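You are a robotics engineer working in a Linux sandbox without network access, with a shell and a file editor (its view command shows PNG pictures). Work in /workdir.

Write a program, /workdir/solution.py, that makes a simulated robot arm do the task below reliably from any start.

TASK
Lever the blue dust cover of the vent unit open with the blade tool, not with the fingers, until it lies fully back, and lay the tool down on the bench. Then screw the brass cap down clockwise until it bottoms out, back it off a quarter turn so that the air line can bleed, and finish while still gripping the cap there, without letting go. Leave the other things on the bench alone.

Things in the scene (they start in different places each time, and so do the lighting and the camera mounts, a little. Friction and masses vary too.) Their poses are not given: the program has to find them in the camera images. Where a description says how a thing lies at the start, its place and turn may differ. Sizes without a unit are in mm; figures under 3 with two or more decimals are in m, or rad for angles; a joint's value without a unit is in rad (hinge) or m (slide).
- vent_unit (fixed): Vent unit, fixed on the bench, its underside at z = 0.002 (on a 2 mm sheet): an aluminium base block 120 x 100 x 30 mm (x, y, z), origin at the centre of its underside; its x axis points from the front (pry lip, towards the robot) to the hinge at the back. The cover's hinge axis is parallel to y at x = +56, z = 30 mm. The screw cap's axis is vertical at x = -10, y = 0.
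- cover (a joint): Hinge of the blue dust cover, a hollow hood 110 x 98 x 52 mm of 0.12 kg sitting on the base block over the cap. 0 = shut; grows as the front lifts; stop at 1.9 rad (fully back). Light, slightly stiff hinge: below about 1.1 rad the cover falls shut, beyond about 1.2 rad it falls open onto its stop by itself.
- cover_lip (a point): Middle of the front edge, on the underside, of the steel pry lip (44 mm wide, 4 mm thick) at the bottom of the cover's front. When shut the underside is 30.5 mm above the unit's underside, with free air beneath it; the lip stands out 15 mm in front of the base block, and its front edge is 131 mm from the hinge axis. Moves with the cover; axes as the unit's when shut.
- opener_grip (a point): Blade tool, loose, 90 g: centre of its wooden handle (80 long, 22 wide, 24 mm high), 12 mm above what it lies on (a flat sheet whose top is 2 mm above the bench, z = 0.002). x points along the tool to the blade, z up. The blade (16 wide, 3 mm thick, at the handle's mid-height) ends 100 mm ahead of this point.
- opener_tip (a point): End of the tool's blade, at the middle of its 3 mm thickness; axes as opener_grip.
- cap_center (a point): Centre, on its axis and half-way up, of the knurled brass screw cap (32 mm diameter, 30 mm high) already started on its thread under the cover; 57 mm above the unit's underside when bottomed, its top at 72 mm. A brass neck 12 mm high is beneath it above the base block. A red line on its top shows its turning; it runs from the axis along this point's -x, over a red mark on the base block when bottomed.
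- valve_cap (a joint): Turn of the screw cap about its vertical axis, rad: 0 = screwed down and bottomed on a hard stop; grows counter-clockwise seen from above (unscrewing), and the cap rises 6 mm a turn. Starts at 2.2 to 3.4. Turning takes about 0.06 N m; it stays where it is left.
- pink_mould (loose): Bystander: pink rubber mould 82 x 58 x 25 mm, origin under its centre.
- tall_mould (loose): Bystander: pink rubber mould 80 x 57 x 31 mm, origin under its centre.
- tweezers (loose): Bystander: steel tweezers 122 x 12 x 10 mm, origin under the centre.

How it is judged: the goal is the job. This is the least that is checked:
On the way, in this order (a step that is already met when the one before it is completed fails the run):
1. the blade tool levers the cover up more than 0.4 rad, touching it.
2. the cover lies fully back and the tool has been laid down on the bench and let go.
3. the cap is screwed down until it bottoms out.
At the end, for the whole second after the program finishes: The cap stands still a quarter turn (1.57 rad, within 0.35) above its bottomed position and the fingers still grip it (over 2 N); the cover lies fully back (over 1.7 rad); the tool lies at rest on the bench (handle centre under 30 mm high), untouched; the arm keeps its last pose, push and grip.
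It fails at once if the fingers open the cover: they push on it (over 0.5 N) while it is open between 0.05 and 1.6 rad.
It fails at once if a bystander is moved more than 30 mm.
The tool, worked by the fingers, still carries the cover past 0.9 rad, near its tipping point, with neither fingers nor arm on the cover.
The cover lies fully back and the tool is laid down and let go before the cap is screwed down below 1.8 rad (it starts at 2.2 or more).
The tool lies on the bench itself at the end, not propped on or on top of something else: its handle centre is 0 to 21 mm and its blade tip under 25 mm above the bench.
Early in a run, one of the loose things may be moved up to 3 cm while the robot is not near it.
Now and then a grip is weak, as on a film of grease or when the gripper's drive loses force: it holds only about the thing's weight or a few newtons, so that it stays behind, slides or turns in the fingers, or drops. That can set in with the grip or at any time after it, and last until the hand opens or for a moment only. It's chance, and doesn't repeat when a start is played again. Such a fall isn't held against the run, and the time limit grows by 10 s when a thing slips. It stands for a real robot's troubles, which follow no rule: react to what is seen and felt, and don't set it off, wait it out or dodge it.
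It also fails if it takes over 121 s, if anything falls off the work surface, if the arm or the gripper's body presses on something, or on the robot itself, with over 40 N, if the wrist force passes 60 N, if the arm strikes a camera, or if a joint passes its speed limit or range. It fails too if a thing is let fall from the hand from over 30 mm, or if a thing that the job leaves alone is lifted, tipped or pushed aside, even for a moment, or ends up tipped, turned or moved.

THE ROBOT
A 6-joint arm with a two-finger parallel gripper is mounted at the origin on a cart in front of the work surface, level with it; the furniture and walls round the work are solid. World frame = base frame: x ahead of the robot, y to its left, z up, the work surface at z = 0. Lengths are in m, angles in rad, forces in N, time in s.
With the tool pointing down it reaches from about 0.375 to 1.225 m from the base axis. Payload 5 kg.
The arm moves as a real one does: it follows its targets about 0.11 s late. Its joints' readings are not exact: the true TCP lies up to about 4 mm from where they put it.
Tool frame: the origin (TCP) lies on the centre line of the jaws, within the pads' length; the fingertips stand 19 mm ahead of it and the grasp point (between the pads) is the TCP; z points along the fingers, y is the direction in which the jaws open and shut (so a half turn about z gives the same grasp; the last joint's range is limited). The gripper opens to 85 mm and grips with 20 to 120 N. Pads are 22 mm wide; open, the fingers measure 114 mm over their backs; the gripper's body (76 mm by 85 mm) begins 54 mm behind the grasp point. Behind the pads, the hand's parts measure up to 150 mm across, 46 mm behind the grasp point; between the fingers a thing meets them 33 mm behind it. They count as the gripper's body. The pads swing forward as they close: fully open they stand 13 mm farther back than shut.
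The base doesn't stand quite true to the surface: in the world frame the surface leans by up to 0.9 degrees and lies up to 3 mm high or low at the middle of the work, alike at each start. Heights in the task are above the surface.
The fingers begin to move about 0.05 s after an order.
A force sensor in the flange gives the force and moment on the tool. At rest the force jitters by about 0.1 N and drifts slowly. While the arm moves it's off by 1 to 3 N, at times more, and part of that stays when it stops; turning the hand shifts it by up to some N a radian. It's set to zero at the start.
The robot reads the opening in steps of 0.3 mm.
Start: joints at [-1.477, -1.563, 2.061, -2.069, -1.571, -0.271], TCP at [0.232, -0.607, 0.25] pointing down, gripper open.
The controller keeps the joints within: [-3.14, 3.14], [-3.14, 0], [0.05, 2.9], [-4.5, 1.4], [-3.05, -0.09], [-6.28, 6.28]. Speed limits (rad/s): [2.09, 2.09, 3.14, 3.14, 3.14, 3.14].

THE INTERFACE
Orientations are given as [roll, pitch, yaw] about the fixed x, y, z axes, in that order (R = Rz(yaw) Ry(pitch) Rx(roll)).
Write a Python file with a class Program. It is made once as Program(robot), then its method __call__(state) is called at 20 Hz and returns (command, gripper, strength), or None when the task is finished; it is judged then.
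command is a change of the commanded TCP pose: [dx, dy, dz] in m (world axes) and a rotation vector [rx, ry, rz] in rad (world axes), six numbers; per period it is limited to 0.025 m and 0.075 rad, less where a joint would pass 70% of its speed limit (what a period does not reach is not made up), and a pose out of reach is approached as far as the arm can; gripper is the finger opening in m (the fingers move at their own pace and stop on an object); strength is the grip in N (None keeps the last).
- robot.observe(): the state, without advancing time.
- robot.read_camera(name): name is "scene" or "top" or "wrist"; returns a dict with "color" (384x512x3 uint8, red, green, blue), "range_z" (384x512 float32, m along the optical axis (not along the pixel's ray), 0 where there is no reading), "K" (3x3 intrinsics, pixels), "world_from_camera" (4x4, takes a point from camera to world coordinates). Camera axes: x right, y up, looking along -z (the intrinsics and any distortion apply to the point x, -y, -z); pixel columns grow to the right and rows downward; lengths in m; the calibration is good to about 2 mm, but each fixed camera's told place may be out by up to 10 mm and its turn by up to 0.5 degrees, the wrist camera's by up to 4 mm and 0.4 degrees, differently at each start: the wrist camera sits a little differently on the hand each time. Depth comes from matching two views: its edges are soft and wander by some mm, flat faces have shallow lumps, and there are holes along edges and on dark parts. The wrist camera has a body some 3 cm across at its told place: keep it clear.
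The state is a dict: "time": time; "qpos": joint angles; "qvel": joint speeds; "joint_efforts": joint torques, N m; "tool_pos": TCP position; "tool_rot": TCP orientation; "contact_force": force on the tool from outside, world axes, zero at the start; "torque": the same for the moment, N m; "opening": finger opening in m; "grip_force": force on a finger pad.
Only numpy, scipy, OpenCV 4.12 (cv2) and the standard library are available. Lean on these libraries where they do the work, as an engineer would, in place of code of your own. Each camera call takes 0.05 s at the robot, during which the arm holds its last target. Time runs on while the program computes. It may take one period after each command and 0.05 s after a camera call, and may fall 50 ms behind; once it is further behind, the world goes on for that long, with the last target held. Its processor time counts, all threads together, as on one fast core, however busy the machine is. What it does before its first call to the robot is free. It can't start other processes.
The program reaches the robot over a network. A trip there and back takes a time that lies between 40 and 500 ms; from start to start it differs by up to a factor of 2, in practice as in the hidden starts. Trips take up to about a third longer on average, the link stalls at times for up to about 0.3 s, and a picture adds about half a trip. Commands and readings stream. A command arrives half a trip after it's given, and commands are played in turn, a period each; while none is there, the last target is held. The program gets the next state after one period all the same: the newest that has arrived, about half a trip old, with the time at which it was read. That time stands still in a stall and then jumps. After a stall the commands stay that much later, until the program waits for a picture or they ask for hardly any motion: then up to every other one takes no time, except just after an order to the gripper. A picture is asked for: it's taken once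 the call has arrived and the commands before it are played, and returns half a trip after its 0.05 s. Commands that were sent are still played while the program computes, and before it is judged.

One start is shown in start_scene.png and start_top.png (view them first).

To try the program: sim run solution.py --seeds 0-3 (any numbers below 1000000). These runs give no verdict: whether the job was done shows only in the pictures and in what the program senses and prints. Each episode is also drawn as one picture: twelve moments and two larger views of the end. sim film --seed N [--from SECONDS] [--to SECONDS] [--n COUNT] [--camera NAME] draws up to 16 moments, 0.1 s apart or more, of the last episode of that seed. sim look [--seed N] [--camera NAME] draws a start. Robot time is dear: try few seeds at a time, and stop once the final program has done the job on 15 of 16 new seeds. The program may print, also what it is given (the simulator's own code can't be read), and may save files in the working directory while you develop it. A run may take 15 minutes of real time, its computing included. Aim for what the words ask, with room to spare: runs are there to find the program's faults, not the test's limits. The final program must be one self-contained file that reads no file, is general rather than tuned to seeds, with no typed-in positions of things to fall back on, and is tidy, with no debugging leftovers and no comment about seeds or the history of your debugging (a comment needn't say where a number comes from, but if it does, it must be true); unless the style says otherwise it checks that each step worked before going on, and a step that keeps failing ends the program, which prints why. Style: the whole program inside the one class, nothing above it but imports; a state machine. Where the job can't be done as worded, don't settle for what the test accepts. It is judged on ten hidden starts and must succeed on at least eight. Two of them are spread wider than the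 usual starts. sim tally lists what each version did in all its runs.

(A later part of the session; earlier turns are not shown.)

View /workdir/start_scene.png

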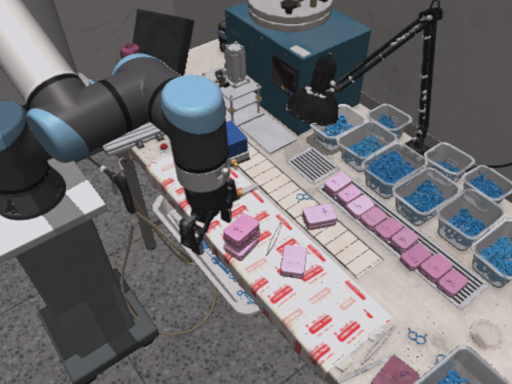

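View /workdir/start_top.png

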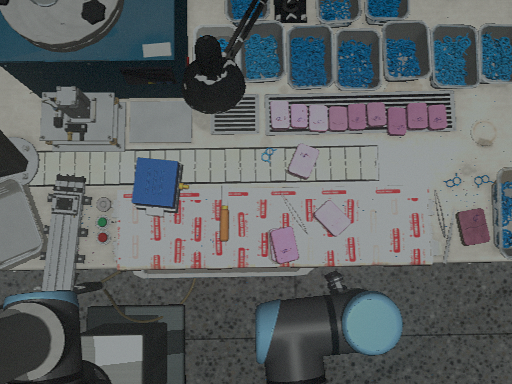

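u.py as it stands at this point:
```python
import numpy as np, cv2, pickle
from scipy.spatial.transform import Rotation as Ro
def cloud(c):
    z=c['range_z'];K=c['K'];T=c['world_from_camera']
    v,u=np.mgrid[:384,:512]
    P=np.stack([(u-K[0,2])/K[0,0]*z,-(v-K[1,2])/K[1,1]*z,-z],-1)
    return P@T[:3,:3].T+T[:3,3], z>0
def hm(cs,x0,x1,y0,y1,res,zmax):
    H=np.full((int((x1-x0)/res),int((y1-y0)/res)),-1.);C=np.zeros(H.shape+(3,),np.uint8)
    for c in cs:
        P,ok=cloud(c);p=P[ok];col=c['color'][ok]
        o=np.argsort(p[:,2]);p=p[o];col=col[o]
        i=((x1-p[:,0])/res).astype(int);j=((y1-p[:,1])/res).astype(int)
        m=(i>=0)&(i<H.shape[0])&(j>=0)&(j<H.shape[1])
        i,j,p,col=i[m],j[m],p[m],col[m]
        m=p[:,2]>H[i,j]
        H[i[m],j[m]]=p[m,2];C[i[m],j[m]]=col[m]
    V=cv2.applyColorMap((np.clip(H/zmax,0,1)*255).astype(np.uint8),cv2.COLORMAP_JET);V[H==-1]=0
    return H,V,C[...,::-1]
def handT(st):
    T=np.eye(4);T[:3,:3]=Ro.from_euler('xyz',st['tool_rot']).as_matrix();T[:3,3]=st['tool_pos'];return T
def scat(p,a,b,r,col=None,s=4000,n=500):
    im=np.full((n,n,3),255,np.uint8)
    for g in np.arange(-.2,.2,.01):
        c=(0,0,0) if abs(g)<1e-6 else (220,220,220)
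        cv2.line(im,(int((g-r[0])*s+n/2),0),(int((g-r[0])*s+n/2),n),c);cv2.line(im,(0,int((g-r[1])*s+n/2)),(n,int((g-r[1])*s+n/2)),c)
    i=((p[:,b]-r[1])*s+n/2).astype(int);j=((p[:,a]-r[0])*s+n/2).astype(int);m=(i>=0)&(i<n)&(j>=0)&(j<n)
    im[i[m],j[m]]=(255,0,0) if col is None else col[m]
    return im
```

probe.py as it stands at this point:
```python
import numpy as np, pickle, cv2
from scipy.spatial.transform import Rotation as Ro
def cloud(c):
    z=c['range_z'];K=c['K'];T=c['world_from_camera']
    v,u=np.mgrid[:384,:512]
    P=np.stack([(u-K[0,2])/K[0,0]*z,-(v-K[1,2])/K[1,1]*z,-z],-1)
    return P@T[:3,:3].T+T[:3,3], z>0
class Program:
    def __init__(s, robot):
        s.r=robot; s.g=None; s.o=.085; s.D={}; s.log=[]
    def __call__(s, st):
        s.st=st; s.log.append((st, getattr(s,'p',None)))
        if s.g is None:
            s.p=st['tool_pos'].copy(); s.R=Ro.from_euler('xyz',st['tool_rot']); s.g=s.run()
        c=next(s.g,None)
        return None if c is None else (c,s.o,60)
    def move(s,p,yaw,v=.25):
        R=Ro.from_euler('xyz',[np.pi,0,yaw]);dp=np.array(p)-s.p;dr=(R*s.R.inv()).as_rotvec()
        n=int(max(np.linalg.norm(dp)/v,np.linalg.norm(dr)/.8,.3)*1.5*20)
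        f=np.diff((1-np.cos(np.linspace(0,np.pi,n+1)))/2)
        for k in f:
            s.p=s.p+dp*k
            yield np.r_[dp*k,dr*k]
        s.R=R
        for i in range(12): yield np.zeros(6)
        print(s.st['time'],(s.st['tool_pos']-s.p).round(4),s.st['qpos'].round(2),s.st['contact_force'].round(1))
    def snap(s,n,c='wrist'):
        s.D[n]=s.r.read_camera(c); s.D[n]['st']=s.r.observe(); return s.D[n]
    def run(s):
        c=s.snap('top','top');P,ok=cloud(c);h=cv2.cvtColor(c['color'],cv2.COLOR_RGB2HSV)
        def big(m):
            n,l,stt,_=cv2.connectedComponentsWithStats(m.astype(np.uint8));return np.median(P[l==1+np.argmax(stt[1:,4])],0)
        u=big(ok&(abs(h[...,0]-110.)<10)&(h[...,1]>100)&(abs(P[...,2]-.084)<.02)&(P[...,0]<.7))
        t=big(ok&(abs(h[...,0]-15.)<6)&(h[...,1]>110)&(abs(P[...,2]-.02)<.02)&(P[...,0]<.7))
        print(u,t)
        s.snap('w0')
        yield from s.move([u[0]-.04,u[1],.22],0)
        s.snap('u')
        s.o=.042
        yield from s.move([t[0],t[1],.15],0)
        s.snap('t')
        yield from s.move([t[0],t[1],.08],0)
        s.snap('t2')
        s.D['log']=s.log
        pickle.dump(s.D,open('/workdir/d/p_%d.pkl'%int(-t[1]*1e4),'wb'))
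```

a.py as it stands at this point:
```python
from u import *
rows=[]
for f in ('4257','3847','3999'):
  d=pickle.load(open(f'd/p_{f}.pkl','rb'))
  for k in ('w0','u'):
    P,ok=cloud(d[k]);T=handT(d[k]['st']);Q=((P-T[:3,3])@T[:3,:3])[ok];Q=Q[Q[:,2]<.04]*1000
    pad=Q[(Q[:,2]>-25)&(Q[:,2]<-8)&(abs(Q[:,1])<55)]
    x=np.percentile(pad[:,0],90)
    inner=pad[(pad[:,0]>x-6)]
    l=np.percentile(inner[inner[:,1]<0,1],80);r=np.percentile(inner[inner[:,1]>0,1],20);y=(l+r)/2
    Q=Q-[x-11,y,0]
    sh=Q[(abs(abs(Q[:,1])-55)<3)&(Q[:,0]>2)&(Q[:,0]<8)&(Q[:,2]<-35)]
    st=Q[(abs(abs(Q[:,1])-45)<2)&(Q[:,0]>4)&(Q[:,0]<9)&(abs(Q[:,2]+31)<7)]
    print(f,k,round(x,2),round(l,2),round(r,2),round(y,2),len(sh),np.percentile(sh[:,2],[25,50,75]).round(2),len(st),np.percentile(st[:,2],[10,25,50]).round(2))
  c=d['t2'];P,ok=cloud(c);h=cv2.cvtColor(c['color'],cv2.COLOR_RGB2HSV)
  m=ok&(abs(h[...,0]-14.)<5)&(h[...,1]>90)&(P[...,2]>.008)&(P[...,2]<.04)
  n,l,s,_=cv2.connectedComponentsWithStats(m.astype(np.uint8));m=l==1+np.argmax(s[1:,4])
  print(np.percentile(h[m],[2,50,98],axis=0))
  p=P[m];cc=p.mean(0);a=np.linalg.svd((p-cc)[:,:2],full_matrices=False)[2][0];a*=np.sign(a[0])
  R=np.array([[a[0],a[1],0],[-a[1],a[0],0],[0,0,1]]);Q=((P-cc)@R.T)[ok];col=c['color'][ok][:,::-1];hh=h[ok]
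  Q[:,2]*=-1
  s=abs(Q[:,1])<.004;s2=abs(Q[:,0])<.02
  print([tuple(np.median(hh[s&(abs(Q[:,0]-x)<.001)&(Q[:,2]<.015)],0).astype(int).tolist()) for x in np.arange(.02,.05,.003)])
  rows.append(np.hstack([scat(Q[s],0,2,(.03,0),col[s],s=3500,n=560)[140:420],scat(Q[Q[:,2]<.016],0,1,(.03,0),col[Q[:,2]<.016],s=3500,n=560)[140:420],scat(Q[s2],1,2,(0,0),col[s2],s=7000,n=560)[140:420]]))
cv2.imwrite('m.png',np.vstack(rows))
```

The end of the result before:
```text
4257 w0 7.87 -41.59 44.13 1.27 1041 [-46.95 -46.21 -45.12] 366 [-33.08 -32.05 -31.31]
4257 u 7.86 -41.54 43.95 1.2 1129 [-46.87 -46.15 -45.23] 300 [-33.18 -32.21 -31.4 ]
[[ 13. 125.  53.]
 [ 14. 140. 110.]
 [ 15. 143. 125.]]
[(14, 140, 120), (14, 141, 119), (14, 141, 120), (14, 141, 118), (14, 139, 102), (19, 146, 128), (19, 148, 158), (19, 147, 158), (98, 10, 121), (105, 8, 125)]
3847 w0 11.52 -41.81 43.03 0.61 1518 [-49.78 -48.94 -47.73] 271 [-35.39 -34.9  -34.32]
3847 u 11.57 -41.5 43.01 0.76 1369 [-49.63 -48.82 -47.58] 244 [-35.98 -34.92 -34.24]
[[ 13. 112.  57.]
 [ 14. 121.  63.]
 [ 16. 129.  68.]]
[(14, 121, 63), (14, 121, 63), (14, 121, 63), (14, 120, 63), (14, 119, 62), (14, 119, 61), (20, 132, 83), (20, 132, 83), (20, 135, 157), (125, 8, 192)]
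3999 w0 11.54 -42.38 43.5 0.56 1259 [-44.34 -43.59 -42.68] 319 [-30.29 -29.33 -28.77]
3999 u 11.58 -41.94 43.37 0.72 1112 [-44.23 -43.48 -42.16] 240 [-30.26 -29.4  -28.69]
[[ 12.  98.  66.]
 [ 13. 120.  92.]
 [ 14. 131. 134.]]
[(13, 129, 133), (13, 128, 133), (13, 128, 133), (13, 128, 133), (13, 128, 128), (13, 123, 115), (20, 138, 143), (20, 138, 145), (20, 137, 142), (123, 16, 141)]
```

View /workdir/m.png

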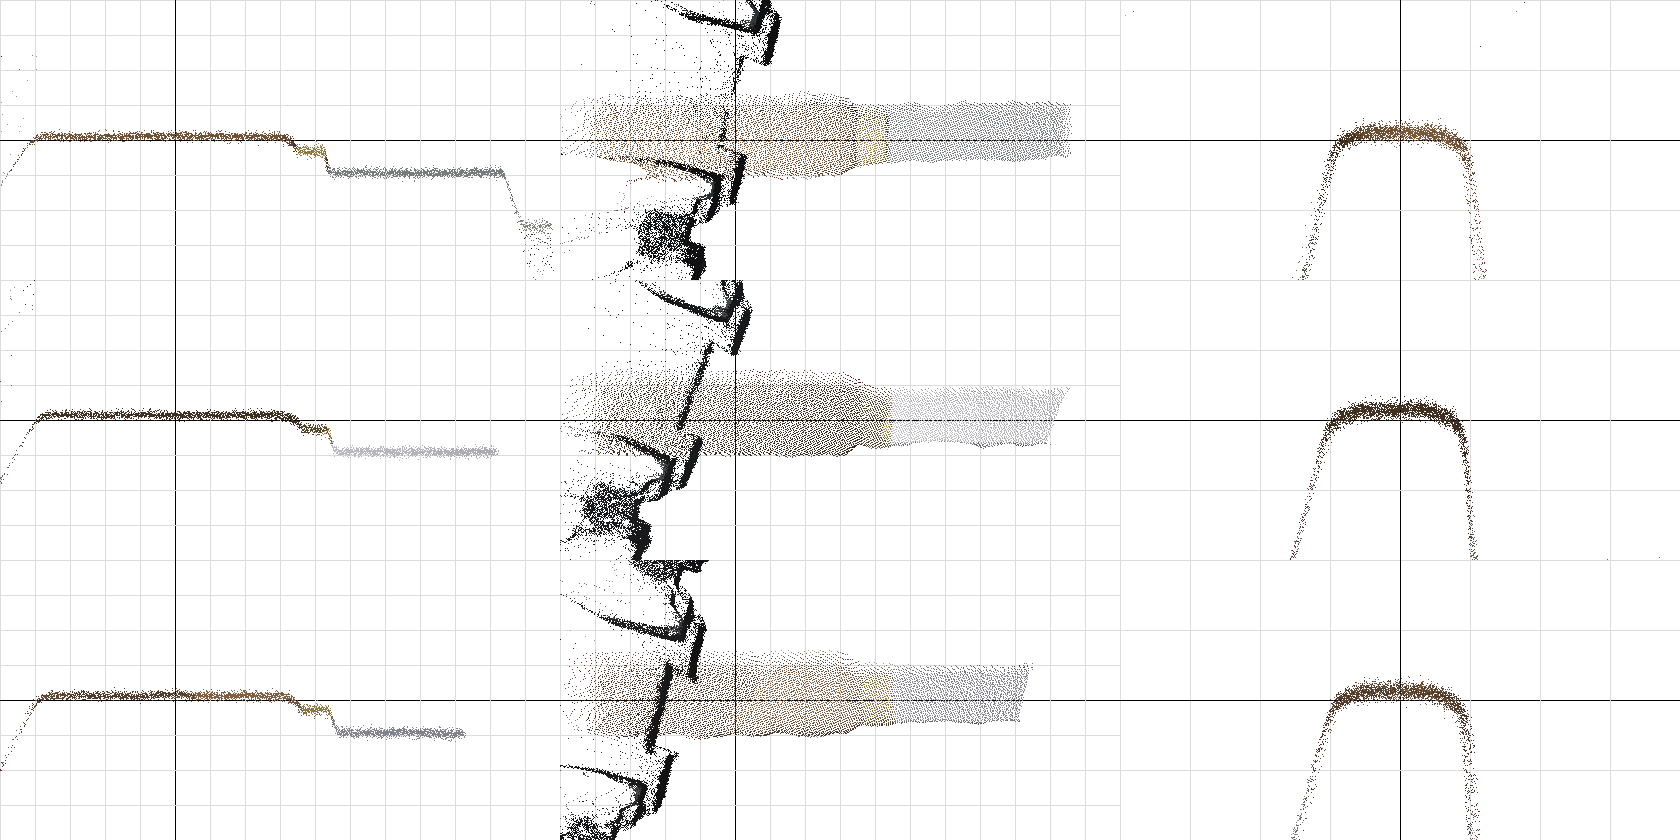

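```bash
cd /workdir; cat > solution.py <<'E'
import cv2
import numpy as np
from scipy.optimize import least_squares
from scipy.spatial.transform import Rotation


class Program:
    """Levers the vent unit's cover open with the blade tool, then sets the screw cap.

    A state machine: each state is a generator method that yields one arm command per
    period and returns the name of the next state. Poses are 4x4 matrices, in m and rad.
    """

    PERIOD = 0.05
    MAX_VISITS = 5                  # a state entered more often than this ends the program

    # Vent unit, in its own frame.
    COVER_SIZE = (0.110, 0.098)
    COVER_TOP = np.array([0.001, 0.0, 0.082])
    HINGE = np.array([0.056, 0.0, 0.030])
    LIP_RADIUS = 0.131
    CAP_TOP = np.array([-0.010, 0.0, 0.072])
    CAP_RADIUS = 0.016
    CAP_RISE = 0.006 / (2 * np.pi)  # per rad

    # Blade tool, in the frame of its handle's centre.
    HANDLE_HALF_HEIGHT = 0.012
    FERRULE_X = 0.044
    TIP = np.array([0.100, 0.0, 0.0])

    # Hand, in the tool frame of the robot.
    PAD_HALF_WIDTH = 0.011
    SHOULDER_Z = -0.0457            # top of the link behind each pad, fingers fully open
    FULLY_OPEN = 0.085

    # Choices.
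    TOOL_OPENING, TOOL_GRIP = 0.040, 70.0
    CAP_OPENING, CAP_GRIP = 0.056, 40.0
    LIGHT_GRIP = 20.0
    GRASP_ABOVE_AXIS = 0.012        # keeps the fingertips off the bench
    CARRY_HEIGHT = 0.125
    PRY_RADIUS = 0.1215             # of the blade tip about the hinge: the middle of the lip
    PRY_LEAN = 0.30                 # keeps the wrist away from the robot's own base
    PRY_STOPS = (0.2, 0.6, 1.0, 1.45)
    BACK_OFF = np.pi / 2

    class Abort(Exception):
        """The job can't go on; the message says why."""

    def __init__(self, robot):
        self.robot = robot
        self.states = {name: getattr(self, name) for name in (
            "survey", "measure_unit", "find_tool", "grasp_tool", "insert_blade", "lever",
            "withdraw", "check_cover", "lay_down", "find_cap", "grip_cap", "screw_down",
            "back_off", "release_cap")}
        self.visits = dict.fromkeys(self.states, 0)
        self.state, self.action = "survey", None
        self.now = None                 # latest reading of the robot
        self.home = self.pose = None    # start pose and commanded pose of the hand
        self.opening, self.strength = self.FULLY_OPEN, self.TOOL_GRIP
        self.mount = None               # hand_from_camera as told
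        self.mount_error = np.zeros(3)  # its offset, measured on the fingers
        self.unit = self.tool = self.rest = None
        self.unit_guess = self.tool_guess = None
        self.obstacles = None           # points standing on the bench around the tool
        self.held = None                # hand_from_tool while the tool is gripped
        self.cover_open = False
        self.cap_top = self.cap_turn = None
        self.bottom_turn = None         # cap_turn as seen on the hard stop

    def __call__(self, state):
        self.now = state
        if self.pose is None:
            self.home = self.pose = self.measured_pose()
        try:
            while self.state != "done":
                if self.action is None:
                    self.action = self.enter(self.state)
                try:
                    return next(self.action), self.opening, self.strength
                except StopIteration as finished:
                    self.state, self.action = finished.value, None
            print("Done: cover open, tool laid down, cap held a quarter turn above its stop.")
        except self.Abort as reason:
            print(f"Stopped in state {self.state}: {reason}")
            self.state = "done"
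        return None

    def enter(self, name):
        self.visits[name] += 1
        allowed = self.MAX_VISITS * (2 if name == "find_tool" else 1)
        if self.visits[name] > allowed:
            raise self.Abort(f"still no success after {allowed} tries")
        return self.states[name]()

    def retry(self, why, next_state):
        print(f"{self.now['time']:.1f} s, {self.state}: {why}")
        return next_state

    # ------------------------------------------------------------------ states

    def survey(self):
        """Finds the cover, and the tool, roughly in the overhead picture."""
        yield from self.go(self.home)
        view = self.picture("top")
        if self.mount is None:
            told = self.robot.read_camera("wrist")["world_from_camera"]
            self.mount = np.linalg.inv(self.measured_pose()) @ told
        height = view["points"][..., 2]
        if self.unit is None:
            blue = self.is_blue(view) & (np.abs(height - self.COVER_TOP[2]) < 0.03)
            self.unit_guess = self.find_blob(view, blue, self.COVER_SIZE)
            if self.unit_guess is None:
                return self.retry("no cover in the overhead picture", "survey")
        wood = self.is_wood(view) & (height > -0.02) & (height < 0.12)
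        self.tool_guess = self.find_blob(view, wood, (0.076, 0.022))
        if self.tool_guess is None:
            return self.retry("no tool in the overhead picture", "survey")
        return "measure_unit" if self.unit is None else "find_tool"

    def measure_unit(self):
        """Calibrates the wrist camera and measures the shut cover from straight above."""
        x, y, _ = self.unit_guess
        yield from self.go(self.hand_pose([x - 0.045, y, 0.21], 0.0), speed=0.3)
        self.calibrate_mount(self.picture())
        self.unit = self.see_unit(self.picture())
        if self.unit is None:
            return self.retry("the cover's outline doesn't fit", "survey")
        return "find_tool"

    def find_tool(self):
        """Measures the loose tool, and decides whether it has to be picked up."""
        self.opening, self.held = self.TOOL_OPENING, None
        x, y, _ = self.tool_guess
        for height in (0.17, 0.30):
            yield from self.travel(self.hand_pose([x - 0.01, y, height], 0.0))
            view = self.picture()
            self.tool = self.see_tool(view, self.is_scenery(view))
            if self.tool is not None:
                break
        else:
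            return self.retry("the tool isn't where it was expected", "survey")
        self.tool_guess = self.tool[:3, 3]
        bench = self.see_bench(view, self.tool_guess)
        self.obstacles = self.see_obstacles(view, bench)
        if self.rest is None:
            self.rest = self.choose_rest(bench)
        if self.cover_open and self.tool_is_put_away(bench):
            return "find_cap"
        return "grasp_tool"

    def grasp_tool(self):
        """Grips the handle, lifts it a little and checks that it came along."""
        grasp, clearance = self.choose_grasp(self.tool)
        if clearance < 0.001:
            return self.retry("no room for the fingers round the handle", "find_tool")
        yield from self.go(self.raised(grasp, 0.08))
        seen = self.see_tool(view := self.picture(), self.is_scenery(view))
        if seen is None or not self.same_tool_pose(seen, self.tool, 0.006):
            return self.retry("the tool has moved", "find_tool")
        yield from self.move(self.raised(grasp, 0.025), speed=0.1)
        if not (yield from self.go(grasp, speed=0.03, max_force=12)):
            yield from self.go(self.raised(grasp, 0.08))
            return self.retry("the fingers met something", "find_tool")
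        if not (yield from self.close(self.TOOL_GRIP, 0.023)):
            yield from self.open(self.TOOL_OPENING)
            return self.retry("no firm grip on the handle", "find_tool")
        self.held = np.linalg.inv(grasp) @ self.tool
        yield from self.go(self.raised(grasp, 0.02), speed=0.06)
        if not self.tool_is_steady(0.008):
            return self.retry("the tool slipped on lifting", "lay_down")
        return "lay_down" if self.cover_open else "insert_blade"

    def insert_blade(self):
        """Brings the blade in front of the unit and slides it under the lip."""
        lean = max(self.PRY_LEAN, self.lean_of(self.pose))
        attitude = self.hand_pose(np.zeros(3), self.yaw_of(self.unit), lean)
        before_lip = self.arc_point(-0.08, self.LIP_RADIUS + 0.015)
        yield from self.travel(self.raised(self.tip_at(before_lip, attitude), 0.03))
        if not self.tool_is_steady():
            return self.retry("the tool slipped on the way", "lay_down")
        for point in (before_lip, self.arc_point(-0.08)):
            if not (yield from self.go(self.tip_at(point), speed=0.04, max_force=10)):
                return self.retry("the blade met something", "withdraw")
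        return "lever"

    def lever(self):
        """Carries the lip round the hinge on the blade's tip, checking the grip on the way."""
        angle = self.tip_polar()[0]
        for stop in self.PRY_STOPS:
            free = yield from self.swing(angle, stop)
            angle = stop
            if not (self.tool_is_steady() and free):
                why = "the tool slipped" if free else "the blade is blocked"
                return self.retry(why, "check_cover" if stop > 1.2 and free else "withdraw")
        return "check_cover"

    def withdraw(self):
        """Lets the cover down again and takes the blade out from under it."""
        if self.held is not None:
            angle, radius = self.tip_polar()
            if radius < self.LIP_RADIUS + 0.005:
                low = min(angle, 0.0)
                if angle > low:
                    yield from self.go(self.tip_at(self.arc_point(angle)), speed=0.05)
                    yield from self.swing(angle, low)
                outside = self.arc_point(low, self.LIP_RADIUS + 0.015)
                yield from self.go(self.tip_at(outside), speed=0.05)
            self.tool_is_steady()
        return "lay_down"

    def check_cover(self):
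        """Looks whether the cover has fallen on to its stop."""
        yield from self.move(self.raised(self.pose, 0.01, -0.025 * self.unit[:3, 0]))
        above = self.apply(self.unit, [-0.035, 0.0, 0.22])
        yield from self.go(self.hand_pose(above, self.yaw_of(self.unit)))
        self.cover_open = self.see_cover_angle(self.picture()) > 1.75
        self.tool_is_steady()
        return "lay_down" if self.cover_open else self.retry("the cover isn't open", "lay_down")

    def lay_down(self):
        """Sets the tool down on its resting place, however it now sits in the fingers."""
        if self.held is not None:
            yield from self.travel(self.raised(self.lowering_path()[0], 0.02))
            self.tool_is_steady()
        if self.held is not None:
            path = self.lowering_path()
            yield from self.go(path[0], speed=0.04, max_force=10)
            self.strength = self.LIGHT_GRIP
            yield from self.follow(path, speed=0.03, max_force=15)
            yield from self.settle()
            self.tool_guess = (self.pose @ self.held)[:3, 3]
        else:
            yield from self.go(self.raised(self.pose, 0.03))
        self.held = None
        yield from self.open(self.TOOL_OPENING)
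        return "find_tool"

    def find_cap(self):
        """Measures the cap's place and turn from just above it."""
        self.opening = self.CAP_OPENING
        above = self.apply(self.unit, self.CAP_TOP + [0, 0, 0.055])
        yaw = self.yaw_of(self.unit) - np.pi / 2
        yield from self.travel(self.hand_pose(above, yaw), 0.20)
        view = self.picture()
        self.cap_top = self.see_cap(view)
        self.cap_turn = None if self.cap_top is None else self.see_cap_turn(view, 2.8)
        if self.cap_turn is None:
            return self.retry("the cap and its red line can't be seen", "find_cap")
        return "grip_cap"

    def grip_cap(self):
        """Grips the cap so that the camera stays on the robot's side while it turns."""
        yaw = self.yaw_of(self.unit) - np.pi + self.cap_turn - 1.5
        grip = self.hand_pose(self.cap_top - [0, 0, 0.012], yaw)
        yield from self.go(self.raised(grip, 0.04))
        if not (yield from self.go(grip, speed=0.04, max_force=12)):
            yield from self.go(self.raised(grip, 0.04))
            return self.retry("the fingers met something", "find_cap")
        if not (yield from self.close(self.CAP_GRIP, 2 * self.CAP_RADIUS)):
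            return self.retry("no firm grip on the cap", "release_cap")
        return "screw_down" if self.bottom_turn is None else "back_off"

    def screw_down(self):
        """Turns clockwise until the stop is felt, with the red line at its mark."""
        if self.cap_turn > 0.3:
            if not (yield from self.turn_cap_to(0.25)):
                return self.retry("the cap didn't follow the fingers", "release_cap")
        felt = yield from self.twist(-self.cap_turn - 0.25, rate=0.15, max_torque=0.25)
        self.cap_turn = self.read_cap_turn(0.0)
        if not felt or abs(self.cap_turn) > 0.15:
            return self.retry("the cap's stop wasn't felt", "release_cap")
        self.bottom_turn = self.cap_turn
        return "back_off"

    def back_off(self):
        """Turns the cap a quarter turn back and keeps hold of it."""
        target = self.bottom_turn + self.BACK_OFF
        if not (yield from self.turn_cap_to(target)):
            return self.retry("the cap didn't follow the fingers", "release_cap")
        if abs(self.cap_turn - target) > 0.06:
            return "back_off"
        yield from self.wait(0.5)
        if not self.grip_is_firm(2 * self.CAP_RADIUS):
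            return self.retry("the grip on the cap is weak", "release_cap")
        return "done"

    def release_cap(self):
        """Opens the fingers for a fresh grip."""
        yield from self.open(self.CAP_OPENING)
        self.cap_turn = self.read_cap_turn(self.cap_turn)
        return "grip_cap"

    # ------------------------------------------------------------------ tool and cap handling

    def tool_is_steady(self, tolerance=0.004):
        """Measures the tool in the fingers anew; True if it is still firmly where it was."""
        before, self.held = self.held, None
        if before is None:
            return False
        if self.now["opening"] > 0.015:
            self.held = self.see_held_tool(self.picture())
        if self.held is None:
            return False
        self.tool_guess = (self.pose @ self.held)[:3, 3]
        return self.same_tool_pose(before, self.held, tolerance) and self.grip_is_firm(0.023)

    def same_tool_pose(self, a, b, tolerance):
        ends = np.array([np.zeros(3), self.TIP])
        return np.linalg.norm(self.apply(a, ends) - self.apply(b, ends), axis=1).max() < tolerance

    def tool_is_put_away(self, bench):
        """True if the tool lies flat on the bench, well away from the cap."""
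        ends = self.apply(self.tool, np.array([[-0.04, 0, 0], self.TIP]))
        flat = np.abs(ends[:, 2] - bench - self.HANDLE_HALF_HEIGHT).max() < 0.005
        cap = self.apply(self.unit, self.CAP_TOP)
        return flat and np.linalg.norm((ends - cap)[:, :2], axis=1).min() > 0.05

    def choose_grasp(self, tool):
        """The first hand pose on the handle with room to spare, or else the roomiest."""
        options = []
        for lean in (0.15, 0.0, 0.35):
            for along in (0.016, 0.026, 0.0, -0.02):
                point = self.apply(tool, [along, 0, 0]) + [0, 0, self.GRASP_ABOVE_AXIS]
                grasp = self.hand_pose(point, self.yaw_of(tool), lean)
                options.append((grasp, self.hand_clearance(grasp)))
        return max(options, key=lambda option: min(option[1], 0.012))

    def choose_rest(self, bench):
        """A place beside the tool's first one with the most room for tool and hand."""
        options = []
        for aside in (0.0, 0.015, -0.015, 0.03, -0.03, 0.045, -0.045):
            x, y, _ = self.apply(self.tool, [0, aside, 0])
            rest = self.frame([x, y, bench + self.HANDLE_HALF_HEIGHT], self.yaw_of(self.tool))
            room = self.clearance(rest, [((0.03, 0, 0), (0.07, 0.011, 0.2))])
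            options.append((rest, min(room, self.choose_grasp(rest)[1] + 0.02)))
        return max(options, key=lambda option: option[1])[0]

    def hand_clearance(self, pose):
        finger = self.TOOL_OPENING / 2 + 0.015
        return self.clearance(pose, [((0, 0, -0.006), (0.012, finger, 0.025)),
                                     ((0, 0, -0.038), (0.020, 0.052, 0.008)),
                                     ((0, 0, -0.080), (0.020, 0.068, 0.035)),
                                     ((0, 0, -0.104), (0.038, 0.043, 0.050)),
                                     ((0.070, 0, -0.124), (0.020, 0.020, 0.020))])

    def clearance(self, pose, boxes):
        """Distance from the obstacles to boxes (centre, half size) given in the pose's frame."""
        local = self.apply(np.linalg.inv(pose), self.obstacles)
        gaps = [np.linalg.norm(np.maximum(np.abs(local - centre) - half, 0), axis=1)
                for centre, half in boxes]
        return np.min(gaps, initial=0.1)

    def lowering_path(self):
        """Hand poses from the tool's first touch on the bench until it lies flat.

        A tool that hangs in the fingers is pivoted about its tip, as far as leaning the
        hand can't level it.
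        """
        level = np.arctan2(-self.held[2, 0], self.held[0, 0])
        lean = np.clip(level, -0.1, 0.4)
        droop = lean - level
        pivot = self.apply(np.linalg.inv(self.held), [0, 0, self.GRASP_ABOVE_AXIS])[0]
        attitude = self.hand_pose(np.zeros(3), self.yaw_of(self.rest), lean)
        offset = attitude[:3, :3] @ self.apply(self.held, [pivot, 0, 0])
        offset[2] = min(offset[2], 0.002 - self.GRASP_ABOVE_AXIS)
        arm = (self.TIP[0] if droop > 0 else -0.04) - pivot
        path = []
        for angle in np.linspace(droop, 0, 12):
            point = [pivot + arm * (1 - np.cos(angle)), 0, arm * np.sin(angle)]
            path.append(self.raised(attitude, 0, self.apply(self.rest, point) - offset))
        return [self.raised(path[0], 0.003)] + path

    def arc_point(self, angle, radius=PRY_RADIUS):
        """World point at this angle and radius about the cover's hinge."""
        spoke = np.array([-np.cos(angle), 0, np.sin(angle)])
        return self.apply(self.unit, self.HINGE + radius * spoke)

    def polar(self, points):
        """Angle and radius of world points about the cover's hinge."""
        x, _, z = (self.apply(np.linalg.inv(self.unit), points) - self.HINGE).T
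        return np.arctan2(z, -x), np.hypot(x, z)

    def tip_polar(self):
        return self.polar(self.apply(self.pose @ self.held, self.TIP))

    def tip_at(self, point, attitude=None):
        """Hand pose that puts the blade's tip at the point."""
        pose = self.pose if attitude is None else attitude
        return self.raised(pose, 0, point - self.apply(pose @ self.held, self.TIP))

    def swing(self, start, end):
        path = [self.tip_at(self.arc_point(angle)) for angle in np.linspace(start, end, 12)]
        free = yield from self.follow(path, speed=0.06, max_force=12)
        yield from self.settle()
        return free

    def twist(self, angle, rate, max_torque):
        """Turns the hand about the cap's axis, along its thread; True if resistance stops it."""
        start, torque = self.pose, self.now["torque"][2]
        path = [self.frame(start[:3, 3] + [0, 0, self.CAP_RISE * a], a)
                @ self.raised(start, 0, -start[:3, 3]) for a in np.linspace(0, angle, 16)]
        free = yield from self.follow(
            path, rate=rate, max_force=35,
            stop=lambda: np.sign(angle) * (torque - self.now["torque"][2]) > max_torque)
        yield from self.settle()
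        return not free

    def turn_cap_to(self, target):
        """Turns the gripped cap to the target; True if the red line shows that it followed."""
        yield from self.twist(target - self.cap_turn, rate=0.6, max_torque=0.5)
        self.cap_turn = self.read_cap_turn((target + self.cap_turn) / 2)
        return abs(self.cap_turn - target) < 0.2

    def read_cap_turn(self, near):
        for _ in range(3):
            turn = self.see_cap_turn(self.picture(), near)
            if turn is not None:
                self.cap_top[2] += self.CAP_RISE * (turn - self.cap_turn)
                return turn
        raise self.Abort("the cap's red line can't be seen")

    # ------------------------------------------------------------------ motion

    def command(self, pose):
        turn = Rotation.from_matrix(pose[:3, :3] @ self.pose[:3, :3].T).as_rotvec()
        step = np.concatenate([pose[:3, 3] - self.pose[:3, 3], turn])
        self.pose = pose
        return step

    def wait(self, seconds):
        for _ in range(round(seconds / self.PERIOD)):
            yield np.zeros(6)

    def follow(self, path, speed=0.2, rate=0.7, max_force=25, stop=None):
        """Passes smoothly through the poses at a mean speed; False if a force cuts it short."""
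        poses = np.array([self.pose] + list(path))
        shifts = np.diff(poses[:, :3, 3], axis=0)
        attitudes = Rotation.from_matrix(poses[:, :3, :3])
        turns = (attitudes[1:] * attitudes[:-1].inv()).as_rotvec()
        spans = np.maximum(np.linalg.norm(shifts, axis=1) / speed,
                           np.linalg.norm(turns, axis=1) / rate) + 1e-9
        times = np.concatenate([[0], np.cumsum(spans)])
        count = int(np.ceil((times[-1] + 0.25) / self.PERIOD))
        ramp = min(8, count / 2)
        pace = np.minimum(np.minimum(np.arange(count), np.arange(count)[::-1]) + 0.5, ramp)
        force = self.now["contact_force"]
        for t in np.cumsum(pace) / pace.sum() * times[-1]:
            if np.linalg.norm(self.now["contact_force"] - force) > max_force:
                yield from self.move(self.measured_pose(), max_force=np.inf)
                return False
            if stop is not None and stop():
                return False
            i = min(np.searchsorted(times, t, "right") - 1, len(spans) - 1)
            share = (t - times[i]) / spans[i]
            pose = np.eye(4)
            pose[:3, :3] = Rotation.from_rotvec(share * turns[i]).as_matrix() @ poses[i, :3, :3]
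            pose[:3, 3] = poses[i, :3, 3] + share * shifts[i]
            yield self.command(pose)
        return True

    def move(self, pose, **limits):
        return (yield from self.follow([pose], **limits))

    def go(self, pose, **limits):
        """Moves to the pose and waits until the arm is there."""
        free = yield from self.move(pose, **limits)
        yield from self.settle()
        return free

    def travel(self, pose, height=CARRY_HEIGHT):
        """Goes to the pose, over the things on the bench unless it is close by."""
        if self.held is not None:
            drop = self.pose[2, 3] - self.apply(self.pose @ self.held, self.TIP)[2]
            height = max(height, drop + 0.1)
        if np.linalg.norm((pose - self.pose)[:2, 3]) > 0.06 or self.held is None:
            for end in (self.pose, pose):
                via = self.raised(end, max(0.0, height - end[2, 3]))
                if not np.allclose(via, self.pose):
                    yield from self.move(via)
        if not np.allclose(pose, self.pose):
            yield from self.move(pose, speed=0.12)
        yield from self.settle()

    def settle(self):
        """Waits until the readings show the arm at rest on its commanded pose."""
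        began = self.now["time"]
        while True:
            yield np.zeros(6)
            error = np.linalg.inv(self.pose) @ self.measured_pose()
            there = (np.linalg.norm(error[:3, 3]) < 0.0005
                     and Rotation.from_matrix(error[:3, :3]).magnitude() < 0.004)
            waited = self.now["time"] - began
            still = np.abs(self.now["qvel"]).max() < 0.01
            if there or (still and waited > 1.2) or waited > 3:
                return

    def close(self, strength, width):
        """Closes the fingers; True if they hold something of this width firmly."""
        self.opening, self.strength = 0.0, strength
        began, firm = self.now["time"], 0
        while firm < 5 and self.now["time"] - began < 2.5:
            yield np.zeros(6)
            firm = firm + 1 if self.grip_is_firm(width) else 0
        return firm > 0

    def grip_is_firm(self, width):
        return (abs(self.now["opening"] - width) < 0.005
                and self.now["grip_force"] > 0.4 * self.strength)

    def open(self, width):
        self.opening = width
        began = self.now["time"]
        while abs(self.now["opening"] - width) > 0.002:
            if self.now["time"] - began > 3:
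                raise self.Abort("the fingers don't open")
            yield np.zeros(6)

    # ------------------------------------------------------------------ vision

    def picture(self, camera="wrist"):
        """Takes a picture and gives each pixel its colour, ray and world point."""
        shot = self.robot.read_camera(camera)
        world, depth, K = shot["world_from_camera"].copy(), shot["range_z"], shot["K"]
        view = {"hsv": cv2.cvtColor(shot["color"], cv2.COLOR_RGB2HSV)}
        if camera == "wrist":
            view["hand"] = world @ np.linalg.inv(self.mount)
            world[:3, 3] -= view["hand"][:3, :3] @ self.mount_error
        rows, columns = np.indices(depth.shape, dtype=np.float32)
        rays = cv2.merge([(columns - np.float32(K[0, 2])) / np.float32(K[0, 0]),
                          (np.float32(K[1, 2]) - rows) / np.float32(K[1, 1]),
                          np.full_like(rows, -1)])
        view["eye"], view["rays"] = world[:3, 3], cv2.transform(rays, world[:3, :3])
        depth_or_nan = np.where(depth > 0, depth, np.float32(np.nan))
        view["points"] = view["rays"] * depth_or_nan[..., None] + np.float32(view["eye"])
        step = cv2.morphologyEx(cv2.medianBlur(depth, 3), cv2.MORPH_GRADIENT, np.ones((3, 3)))
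        view["solid"] = (depth > 0) & (step < 0.03 * depth)   # not on a soft depth edge
        return view

    @staticmethod
    def coloured(view, low_hue, high_hue, saturation):
        return cv2.inRange(view["hsv"], (low_hue, saturation, 12), (high_hue, 255, 255)) > 0

    def is_blue(self, view):
        return self.coloured(view, 98, 124, 80)

    def is_wood(self, view):
        return self.coloured(view, 8, 17, 75)

    def is_brass(self, view):
        return self.coloured(view, 17, 30, 75)

    def is_red(self, view):
        return self.coloured(view, 0, 7, 100) | self.coloured(view, 168, 180, 100)

    def is_scenery(self, view):
        """Pixels that don't show the hand itself."""
        return view["points"][..., 2] < view["hand"][2, 3] - 0.035

    @staticmethod
    def blobs(mask, min_pixels):
        """Connected parts of the mask, the largest first."""
        _, labels, stats, _ = cv2.connectedComponentsWithStats(mask.astype(np.uint8))
        areas = stats[1:, cv2.CC_STAT_AREA]
        return [labels == i + 1 for i in np.argsort(-areas)[:8] if areas[i] >= min_pixels]

    @staticmethod
    def on_plane(view, pixels, height):
        """x and y where the pixels' rays meet a level plane."""
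        rays = view["rays"][pixels]
        return view["eye"][:2] + rays[:, :2] * ((height - view["eye"][2]) / rays[:, 2:])

    def find_blob(self, view, mask, size):
        """Centre of the part of the mask that is most like a rectangle of this size."""
        best, least = None, 0.04
        for blob in self.blobs(mask, 60):
            height = np.median(view["points"][blob][:, 2])
            centre, sides, _ = cv2.minAreaRect(np.float32(self.on_plane(view, blob, height)))
            misfit = np.abs(np.sort(sides)[::-1] - size).sum()
            if misfit < least:
                best, least = np.array([*centre, height]), misfit
        return best

    def calibrate_mount(self, view):
        """Measures the wrist camera's offset on the fully open fingers."""
        points = self.apply(np.linalg.inv(view["hand"]), view["points"][view["solid"]])
        x, y, z = points[points[:, 2] < 0].T
        pads = (z > -0.025) & (z < -0.008) & (np.abs(y) < 0.055)
        if min((pads & (y < 0)).sum(), (pads & (y > 0)).sum()) < 50:
            raise self.Abort("the wrist camera doesn't see the fingers")
        front = np.percentile(x[pads], 85)
        pads &= x > front - 0.006
        middle = (np.percentile(y[pads & (y < 0)], 80) + np.percentile(y[pads & (y > 0)], 20)) / 2
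        shoulders = ((np.abs(np.abs(y - middle) - 0.055) < 0.003) & (z < -0.035)
                     & (np.abs(x - front + 0.006) < 0.003))
        level = np.median(z[shoulders]) if shoulders.any() else self.SHOULDER_Z
        offset = [front - self.PAD_HALF_WIDTH, middle, level - self.SHOULDER_Z]
        self.mount_error = np.clip(self.mount_error + offset, -0.005, 0.005)

    def see_unit(self, view):
        """The unit's pose from the outline of the shut cover's top."""
        height = view["points"][..., 2]
        for blob in self.blobs(self.is_blue(view), 5000):
            top = np.nanmedian(height[blob])
            outline = cv2.morphologyEx(np.uint8(blob), cv2.MORPH_OPEN, np.ones((5, 5))) > 0
            corners = cv2.boxPoints(cv2.minAreaRect(np.float32(self.on_plane(view, outline, top))))
            short, long = sorted(np.diff(corners[:3], axis=0), key=np.linalg.norm)
            if np.abs(np.linalg.norm([long, short], axis=1) - self.COVER_SIZE).max() < 0.005:
                centre = corners.mean(axis=0)
                ahead = long * np.sign(long @ centre)
                unit = self.frame([*centre, top], np.arctan2(ahead[1], ahead[0]))
                return self.raised(unit, 0, -unit[:3, :3] @ self.COVER_TOP)
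        return None

    def see_tool(self, view, region, side=None):
        """The tool's pose from the top of its wooden handle and the brass ferrule at its front."""
        for blob in self.blobs(self.is_wood(view) & view["solid"] & region, 300):
            wood = view["points"][blob]
            line = cv2.fitLine(wood, cv2.DIST_L2, 0, 1e-4, 1e-3).ravel()
            across = np.cross([0, 0, 1], line[:3]) if side is None else side
            across = across / np.linalg.norm(across)
            offsets = (wood - line[3:]) @ across
            middle = np.percentile(offsets, [3, 97]).mean()
            ridge = wood[np.abs(offsets - middle) < 0.005]
            if len(ridge) < 50:
                continue
            ridge = np.float32(ridge - np.outer((ridge - line[3:]) @ across - middle, across))
            for _ in range(4):
                axis, centre = cv2.fitLine(ridge, cv2.DIST_L2, 0, 1e-4, 1e-3).reshape(2, 3)
                misfit = np.linalg.norm(np.cross(ridge - centre, axis), axis=1)
                ridge = ridge[misfit <= np.percentile(misfit, 88)]
            brass = view["points"][self.is_brass(view) & view["solid"]] - centre
            brass = brass[(np.linalg.norm(np.cross(brass, axis), axis=1) < 0.009)
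                          & (np.abs(np.abs(brass @ axis) - 0.04) < 0.03)]
            if len(brass) < 20 or np.ptp(ridge @ axis) < 0.025:
                continue
            ferrule = np.median(brass @ axis)
            axis = axis * np.sign(ferrule)
            up = np.cross(axis, across)
            up *= np.sign(up @ (view["eye"] - centre))
            tool = np.eye(4)
            tool[:3, :3] = np.column_stack([axis, np.cross(up, axis), up])
            tool[:3, 3] = (centre + (abs(ferrule) - self.FERRULE_X) * axis
                           - self.HANDLE_HALF_HEIGHT * up)
            return tool
        return None

    def see_held_tool(self, view):
        """hand_from_tool, or None if the handle isn't between the pads."""
        to_hand = np.linalg.inv(view["hand"])
        local = cv2.transform(view["points"], to_hand[:3])
        between = (np.abs(local[..., 1]) < 0.013) & (local[..., 2] < 0.08)
        tool = self.see_tool(view, between, side=view["hand"][:3, 1])
        if tool is None or np.linalg.norm((to_hand @ tool)[:3, 3]) > 0.06:
            return None
        return to_hand @ tool

    def see_bench(self, view, near):
        """Height of the surface around a point."""
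        points = view["points"][view["solid"]][::5]
        around = (np.linalg.norm(points[:, :2] - near[:2], axis=1) < 0.1)
        heights = points[around & (np.abs(points[:, 2]) < 0.02), 2]
        if not len(heights):
            raise self.Abort("the bench can't be seen around the tool")
        return np.median(heights)

    def see_obstacles(self, view, bench):
        """Points of everything that stands on the bench, but for the tool."""
        standing = view["solid"] & self.is_scenery(view) & (view["points"][..., 2] > bench + 0.004)
        standing = cv2.morphologyEx(np.uint8(standing), cv2.MORPH_OPEN, np.ones((2, 2))) > 0
        points = view["points"][::2, ::2][standing[::2, ::2]]
        x, y, _ = self.apply(np.linalg.inv(self.tool), points).T
        own = (np.abs(y) < 0.019) & (x > -0.055) & (x < 0.112)
        points = points[~own & (np.hypot(x, y) < 0.17)]
        return np.unique(np.round(points / 0.003), axis=0) * 0.003

    def see_cover_angle(self, view):
        """The cover's opening: the least angle about the hinge at which it is seen."""
        points = view["points"][self.is_blue(view) & view["solid"]]
        angle, radius = self.polar(points)
        beside = np.abs(self.apply(np.linalg.inv(self.unit), points)[:, 1])
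        angle = angle[(radius > 0.04) & (radius < 0.125) & (beside < 0.055) & (angle > 0)]
        return np.percentile(angle, 3) if len(angle) > 200 else 0.0

    def see_cap(self, view):
        """Centre of the cap's top, from the half of its rim that faces away from the camera."""
        expected = self.apply(self.unit, self.CAP_TOP)
        offset = view["points"] - np.float32(expected)
        brass = self.is_brass(view)
        top = brass & (np.linalg.norm(offset, axis=2) < 0.011)
        if top.sum() < 200:
            return None
        height = np.median(view["points"][top][:, 2])
        blob = max(self.blobs(brass, 200), key=lambda part: (part & top).sum())
        contours, _ = cv2.findContours(np.uint8(blob), cv2.RETR_EXTERNAL, cv2.CHAIN_APPROX_NONE)
        columns, rows = max(contours, key=len)[:, 0].T
        rim = self.on_plane(view, (rows, columns), height)
        rim = rim[(rim - expected[:2]) @ (expected - view["eye"])[:2] > 0]
        fit = least_squares(lambda c: np.linalg.norm(rim - c, axis=1) - self.CAP_RADIUS,
                            expected[:2], loss="cauchy", f_scale=0.0005, x_scale=0.001)
        if np.median(np.abs(fit.fun)) > 0.001 or np.linalg.norm(fit.x - expected[:2]) > 0.008:
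            return None
        return np.array([*fit.x, height])

    def see_cap_turn(self, view, near):
        """The cap's turn above its stop by the red line, within half a turn of `near`."""
        red = self.is_red(view)
        spokes = self.on_plane(view, red, self.cap_top[2]) - self.cap_top[:2]
        low = view["points"][red][:, 2] < self.cap_top[2] - 0.008
        spokes = spokes[(np.linalg.norm(spokes, axis=1) < self.CAP_RADIUS) & ~low]
        if len(spokes) < 25:
            return None
        line = cv2.fitLine(np.float32(spokes * 1000), cv2.DIST_HUBER, 0, 0.01, 0.001).ravel()
        x, y = line[:2] * np.sign(line[:2] @ line[2:])
        turn = np.arctan2(-y, -x) - self.yaw_of(self.unit)
        return near + (turn - near + np.pi) % (2 * np.pi) - np.pi

    # ------------------------------------------------------------------ geometry

    def measured_pose(self):
        pose = np.eye(4)
        pose[:3, :3] = Rotation.from_euler("xyz", self.now["tool_rot"]).as_matrix()
        pose[:3, 3] = self.now["tool_pos"]
        return pose

    @staticmethod
    def frame(position, yaw, pitch=0.0, roll=0.0):
        pose = np.eye(4)
        pose[:3, :3] = Rotation.from_euler("xyz", [roll, pitch, yaw]).as_matrix()
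        pose[:3, 3] = position
        return pose

    def hand_pose(self, position, yaw, lean=0.0):
        """Fingers down and the camera towards `yaw`; `lean` tips the wrist that way too."""
        return self.frame(position, yaw, lean, np.pi)

    @staticmethod
    def raised(pose, height, shift=0.0):
        pose = pose.copy()
        pose[:3, 3] += np.array([0, 0, height]) + shift
        return pose

    @staticmethod
    def apply(pose, points):
        return np.asarray(points) @ pose[:3, :3].T + pose[:3, 3]

    @staticmethod
    def yaw_of(pose):
        return np.arctan2(pose[1, 0], pose[0, 0])

    @staticmethod
    def lean_of(pose):
        return np.arcsin(-pose[2, 0])
E
cat > mk.py <<'E'
# builds dbg.py = solution + recording wrapper
import sys
s=open('solution.py').read().replace('class Program:','class Base:')
s+='''
import pickle,time,os
np.set_printoptions(precision=4,suppress=True,linewidth=160)
class Cam:
    def __init__(s,r,o): s.r=r;s.o=o
    def observe(s): return s.r.observe()
    def read_camera(s,n):
        c=s.r.read_camera(n); s.o.shots.append((s.o.state,n,s.o.now['time'],c)); return c
class Program(Base):
    def __init__(s,r):
        s.shots=[];s.log=[];super().__init__(Cam(r,s))
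        def wrap(n,f):
            g=getattr(s,n)
            def h(*a,**k):
                v=g(*a,**k); print('   %.1f'%s.now['time'],n,None if v is None and n!='calibrate_mount' else f(v)); return v
            setattr(s,n,h)
        wrap('calibrate_mount',lambda v:s.mount_error)
        wrap('see_unit',lambda v:(v[:3,3],round(s.yaw_of(v),3)))
        wrap('see_held_tool',lambda v:(s.apply(v,s.TIP),round(float(np.arctan2(-v[2,0],v[0,0])),3),round(s.now['grip_force']),round(s.now['opening'],4)))
        wrap('see_cover_angle',lambda v:round(v,3))
        wrap('see_cap',lambda v:(v,s.apply(np.linalg.inv(s.unit),v)))
        wrap('see_cap_turn',lambda v:round(v,3))
    def enter(s,n):
        print('%.1f'%s.now['time'],n, (s.tool[:3,3],round(s.yaw_of(s.tool),2),round(s.lean_of(s.tool),3),round(s.choose_grasp(s.tool)[1],4),s.rest[:3,3]) if n in('grasp_tool','find_cap') else '')
        return super().enter(n)
    def __call__(s,st):
        try: r=super().__call__(st)
        except Exception:
            import traceback;print(traceback.format_exc());r=None
        s.log.append((s.state,st,s.pose))
        if r is None:
            n='/workdir/d/r_%d.pkl'%(time.time()*10%1e7);print(n)
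            pickle.dump(dict(shots=s.shots,log=s.log,v={k:v for k,v in s.__dict__.items() if isinstance(v,(np.ndarray,float))}),open(n,'wb'))
        return r
'''
if len(sys.argv)>1: s+=open(sys.argv[1]).read()
open('dbg.py','w').write(s)
E
cat > off.py <<'E'
from u import *
from solution import Program
np.set_printoptions(precision=4,suppress=True)
import time
class R:
    def read_camera(s,n): return s.c
for f in ('4257','3847','3999'):
  d=pickle.load(open(f'd/p_{f}.pkl','rb'));r=R();p=Program(r)
  p.mount=np.linalg.inv(handT(d['w0']['st']))@d['w0']['world_from_camera']
  r.c=d['top'];v=p.picture('top');h=v['points'][...,2]
  print(p.find_blob(v,p.is_blue(v)&(abs(h-.082)<.03),p.COVER_SIZE),p.find_blob(v,p.is_wood(v)&(h>-.02)&(h<.12),(.076,.022)))
  r.c=d['u'];p.calibrate_mount(p.picture());p.unit=p.see_unit(p.picture());print(p.mount_error,p.unit[:3,3],p.yaw_of(p.unit))
  for k in('u','t','t2'):
    t=time.time();r.c=d[k];v=p.picture();p.tool=p.see_tool(v,p.is_scenery(v));
    if p.tool is None: print(None);continue
    b=p.see_bench(v,p.tool[:3,3]);p.obstacles=p.see_obstacles(v,b);g,c=p.choose_grasp(p.tool)
    print(k,p.tool[:3,3],p.yaw_of(p.tool),p.lean_of(p.tool),b,len(p.obstacles),c,p.lean_of(g),p.choose_rest(b)[:3,3],time.time()-t)
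E
python3 off.py
```

```text
[ 0.5298 -0.2452  0.0891] [ 0.4171 -0.4254  0.0285]
[-0.0032  0.0012 -0.0006] [ 0.5244 -0.2402 -0.0033] -0.3072631657123566
u [ 0.4241 -0.4113  0.0094] -0.28736937029012033 0.006534481358007988 -0.0024290085 717 0.018889733134354974 0.15000000000000002 [ 0.4369 -0.3682  0.0096] 0.05282402038574219
t [ 0.4259 -0.4144  0.01  ] -0.2617146672678629 0.0014337306166193576 -0.0020260513 1387 0.012536638976234636 0.15000000000000002 [ 0.4336 -0.3854  0.01  ] 0.0656282901763916
t2 [ 0.4259 -0.4147  0.0099] -0.2455711532333519 0.0015242877498231192 -0.002076462 415 0.0192358417365193 0.15000000000000002 [ 0.4332 -0.3856  0.0099] 0.040659427642822266
[ 0.4809 -0.2394  0.0695] [ 0.387  -0.3832  0.0096]
[ 0.0005  0.0008 -0.0032] [ 0.4819 -0.2269 -0.0017] -0.042430490255355835
u [ 0.4074 -0.3751  0.0106] -0.3614063743161156 0.0048786422982584655 -0.0010939091 1122 0.02856342124365353 0.15000000000000002 [ 0.418  -0.347   0.0109] 0.06054377555847168
t [ 0.4082 -0.379   0.0113] -0.36152482160720495 0.00561840155952618 -0.0004823506 2407 0.02337746911344271 0.15000000000000002 [ 0.4135 -0.365   0.0115] 0.09114289283752441
t2 [ 0.4082 -0.3796  0.0106] -0.3653443962708193 0.0030279259365326577 -0.0010962635 849 0.029880575804214556 0.15 [ 0.4136 -0.3656  0.0109] 0.054599761962890625
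[ 0.5244 -0.2668  0.0703] [ 0.4165 -0.3997  0.0113]
[0.0005 0.0007 0.0022] [ 0.5326 -0.2641 -0.0031] -0.4435945451259613
u [ 0.4427 -0.4049  0.009 ] -0.250557305921245 0.011462398346858495 -0.0028261244 1552 0.03282632847481662 0.15000000000000002 [ 0.4427 -0.4049  0.0092] 0.06702494621276855
t [ 0.4434 -0.4071  0.01  ] -0.24323370325619978 0.006041622222097959 -0.0021148622 2394 0.03319175894847818 0.15000000000000002 [ 0.4434 -0.4071  0.0099] 0.08992290496826172
t2 [ 0.4438 -0.4073  0.0099] -0.2502539778817836 0.0009756874444140416 -0.0021819025 1001 0.03638655613085502 0.15 [ 0.4438 -0.4073  0.0098] 0.05558896064758301
```

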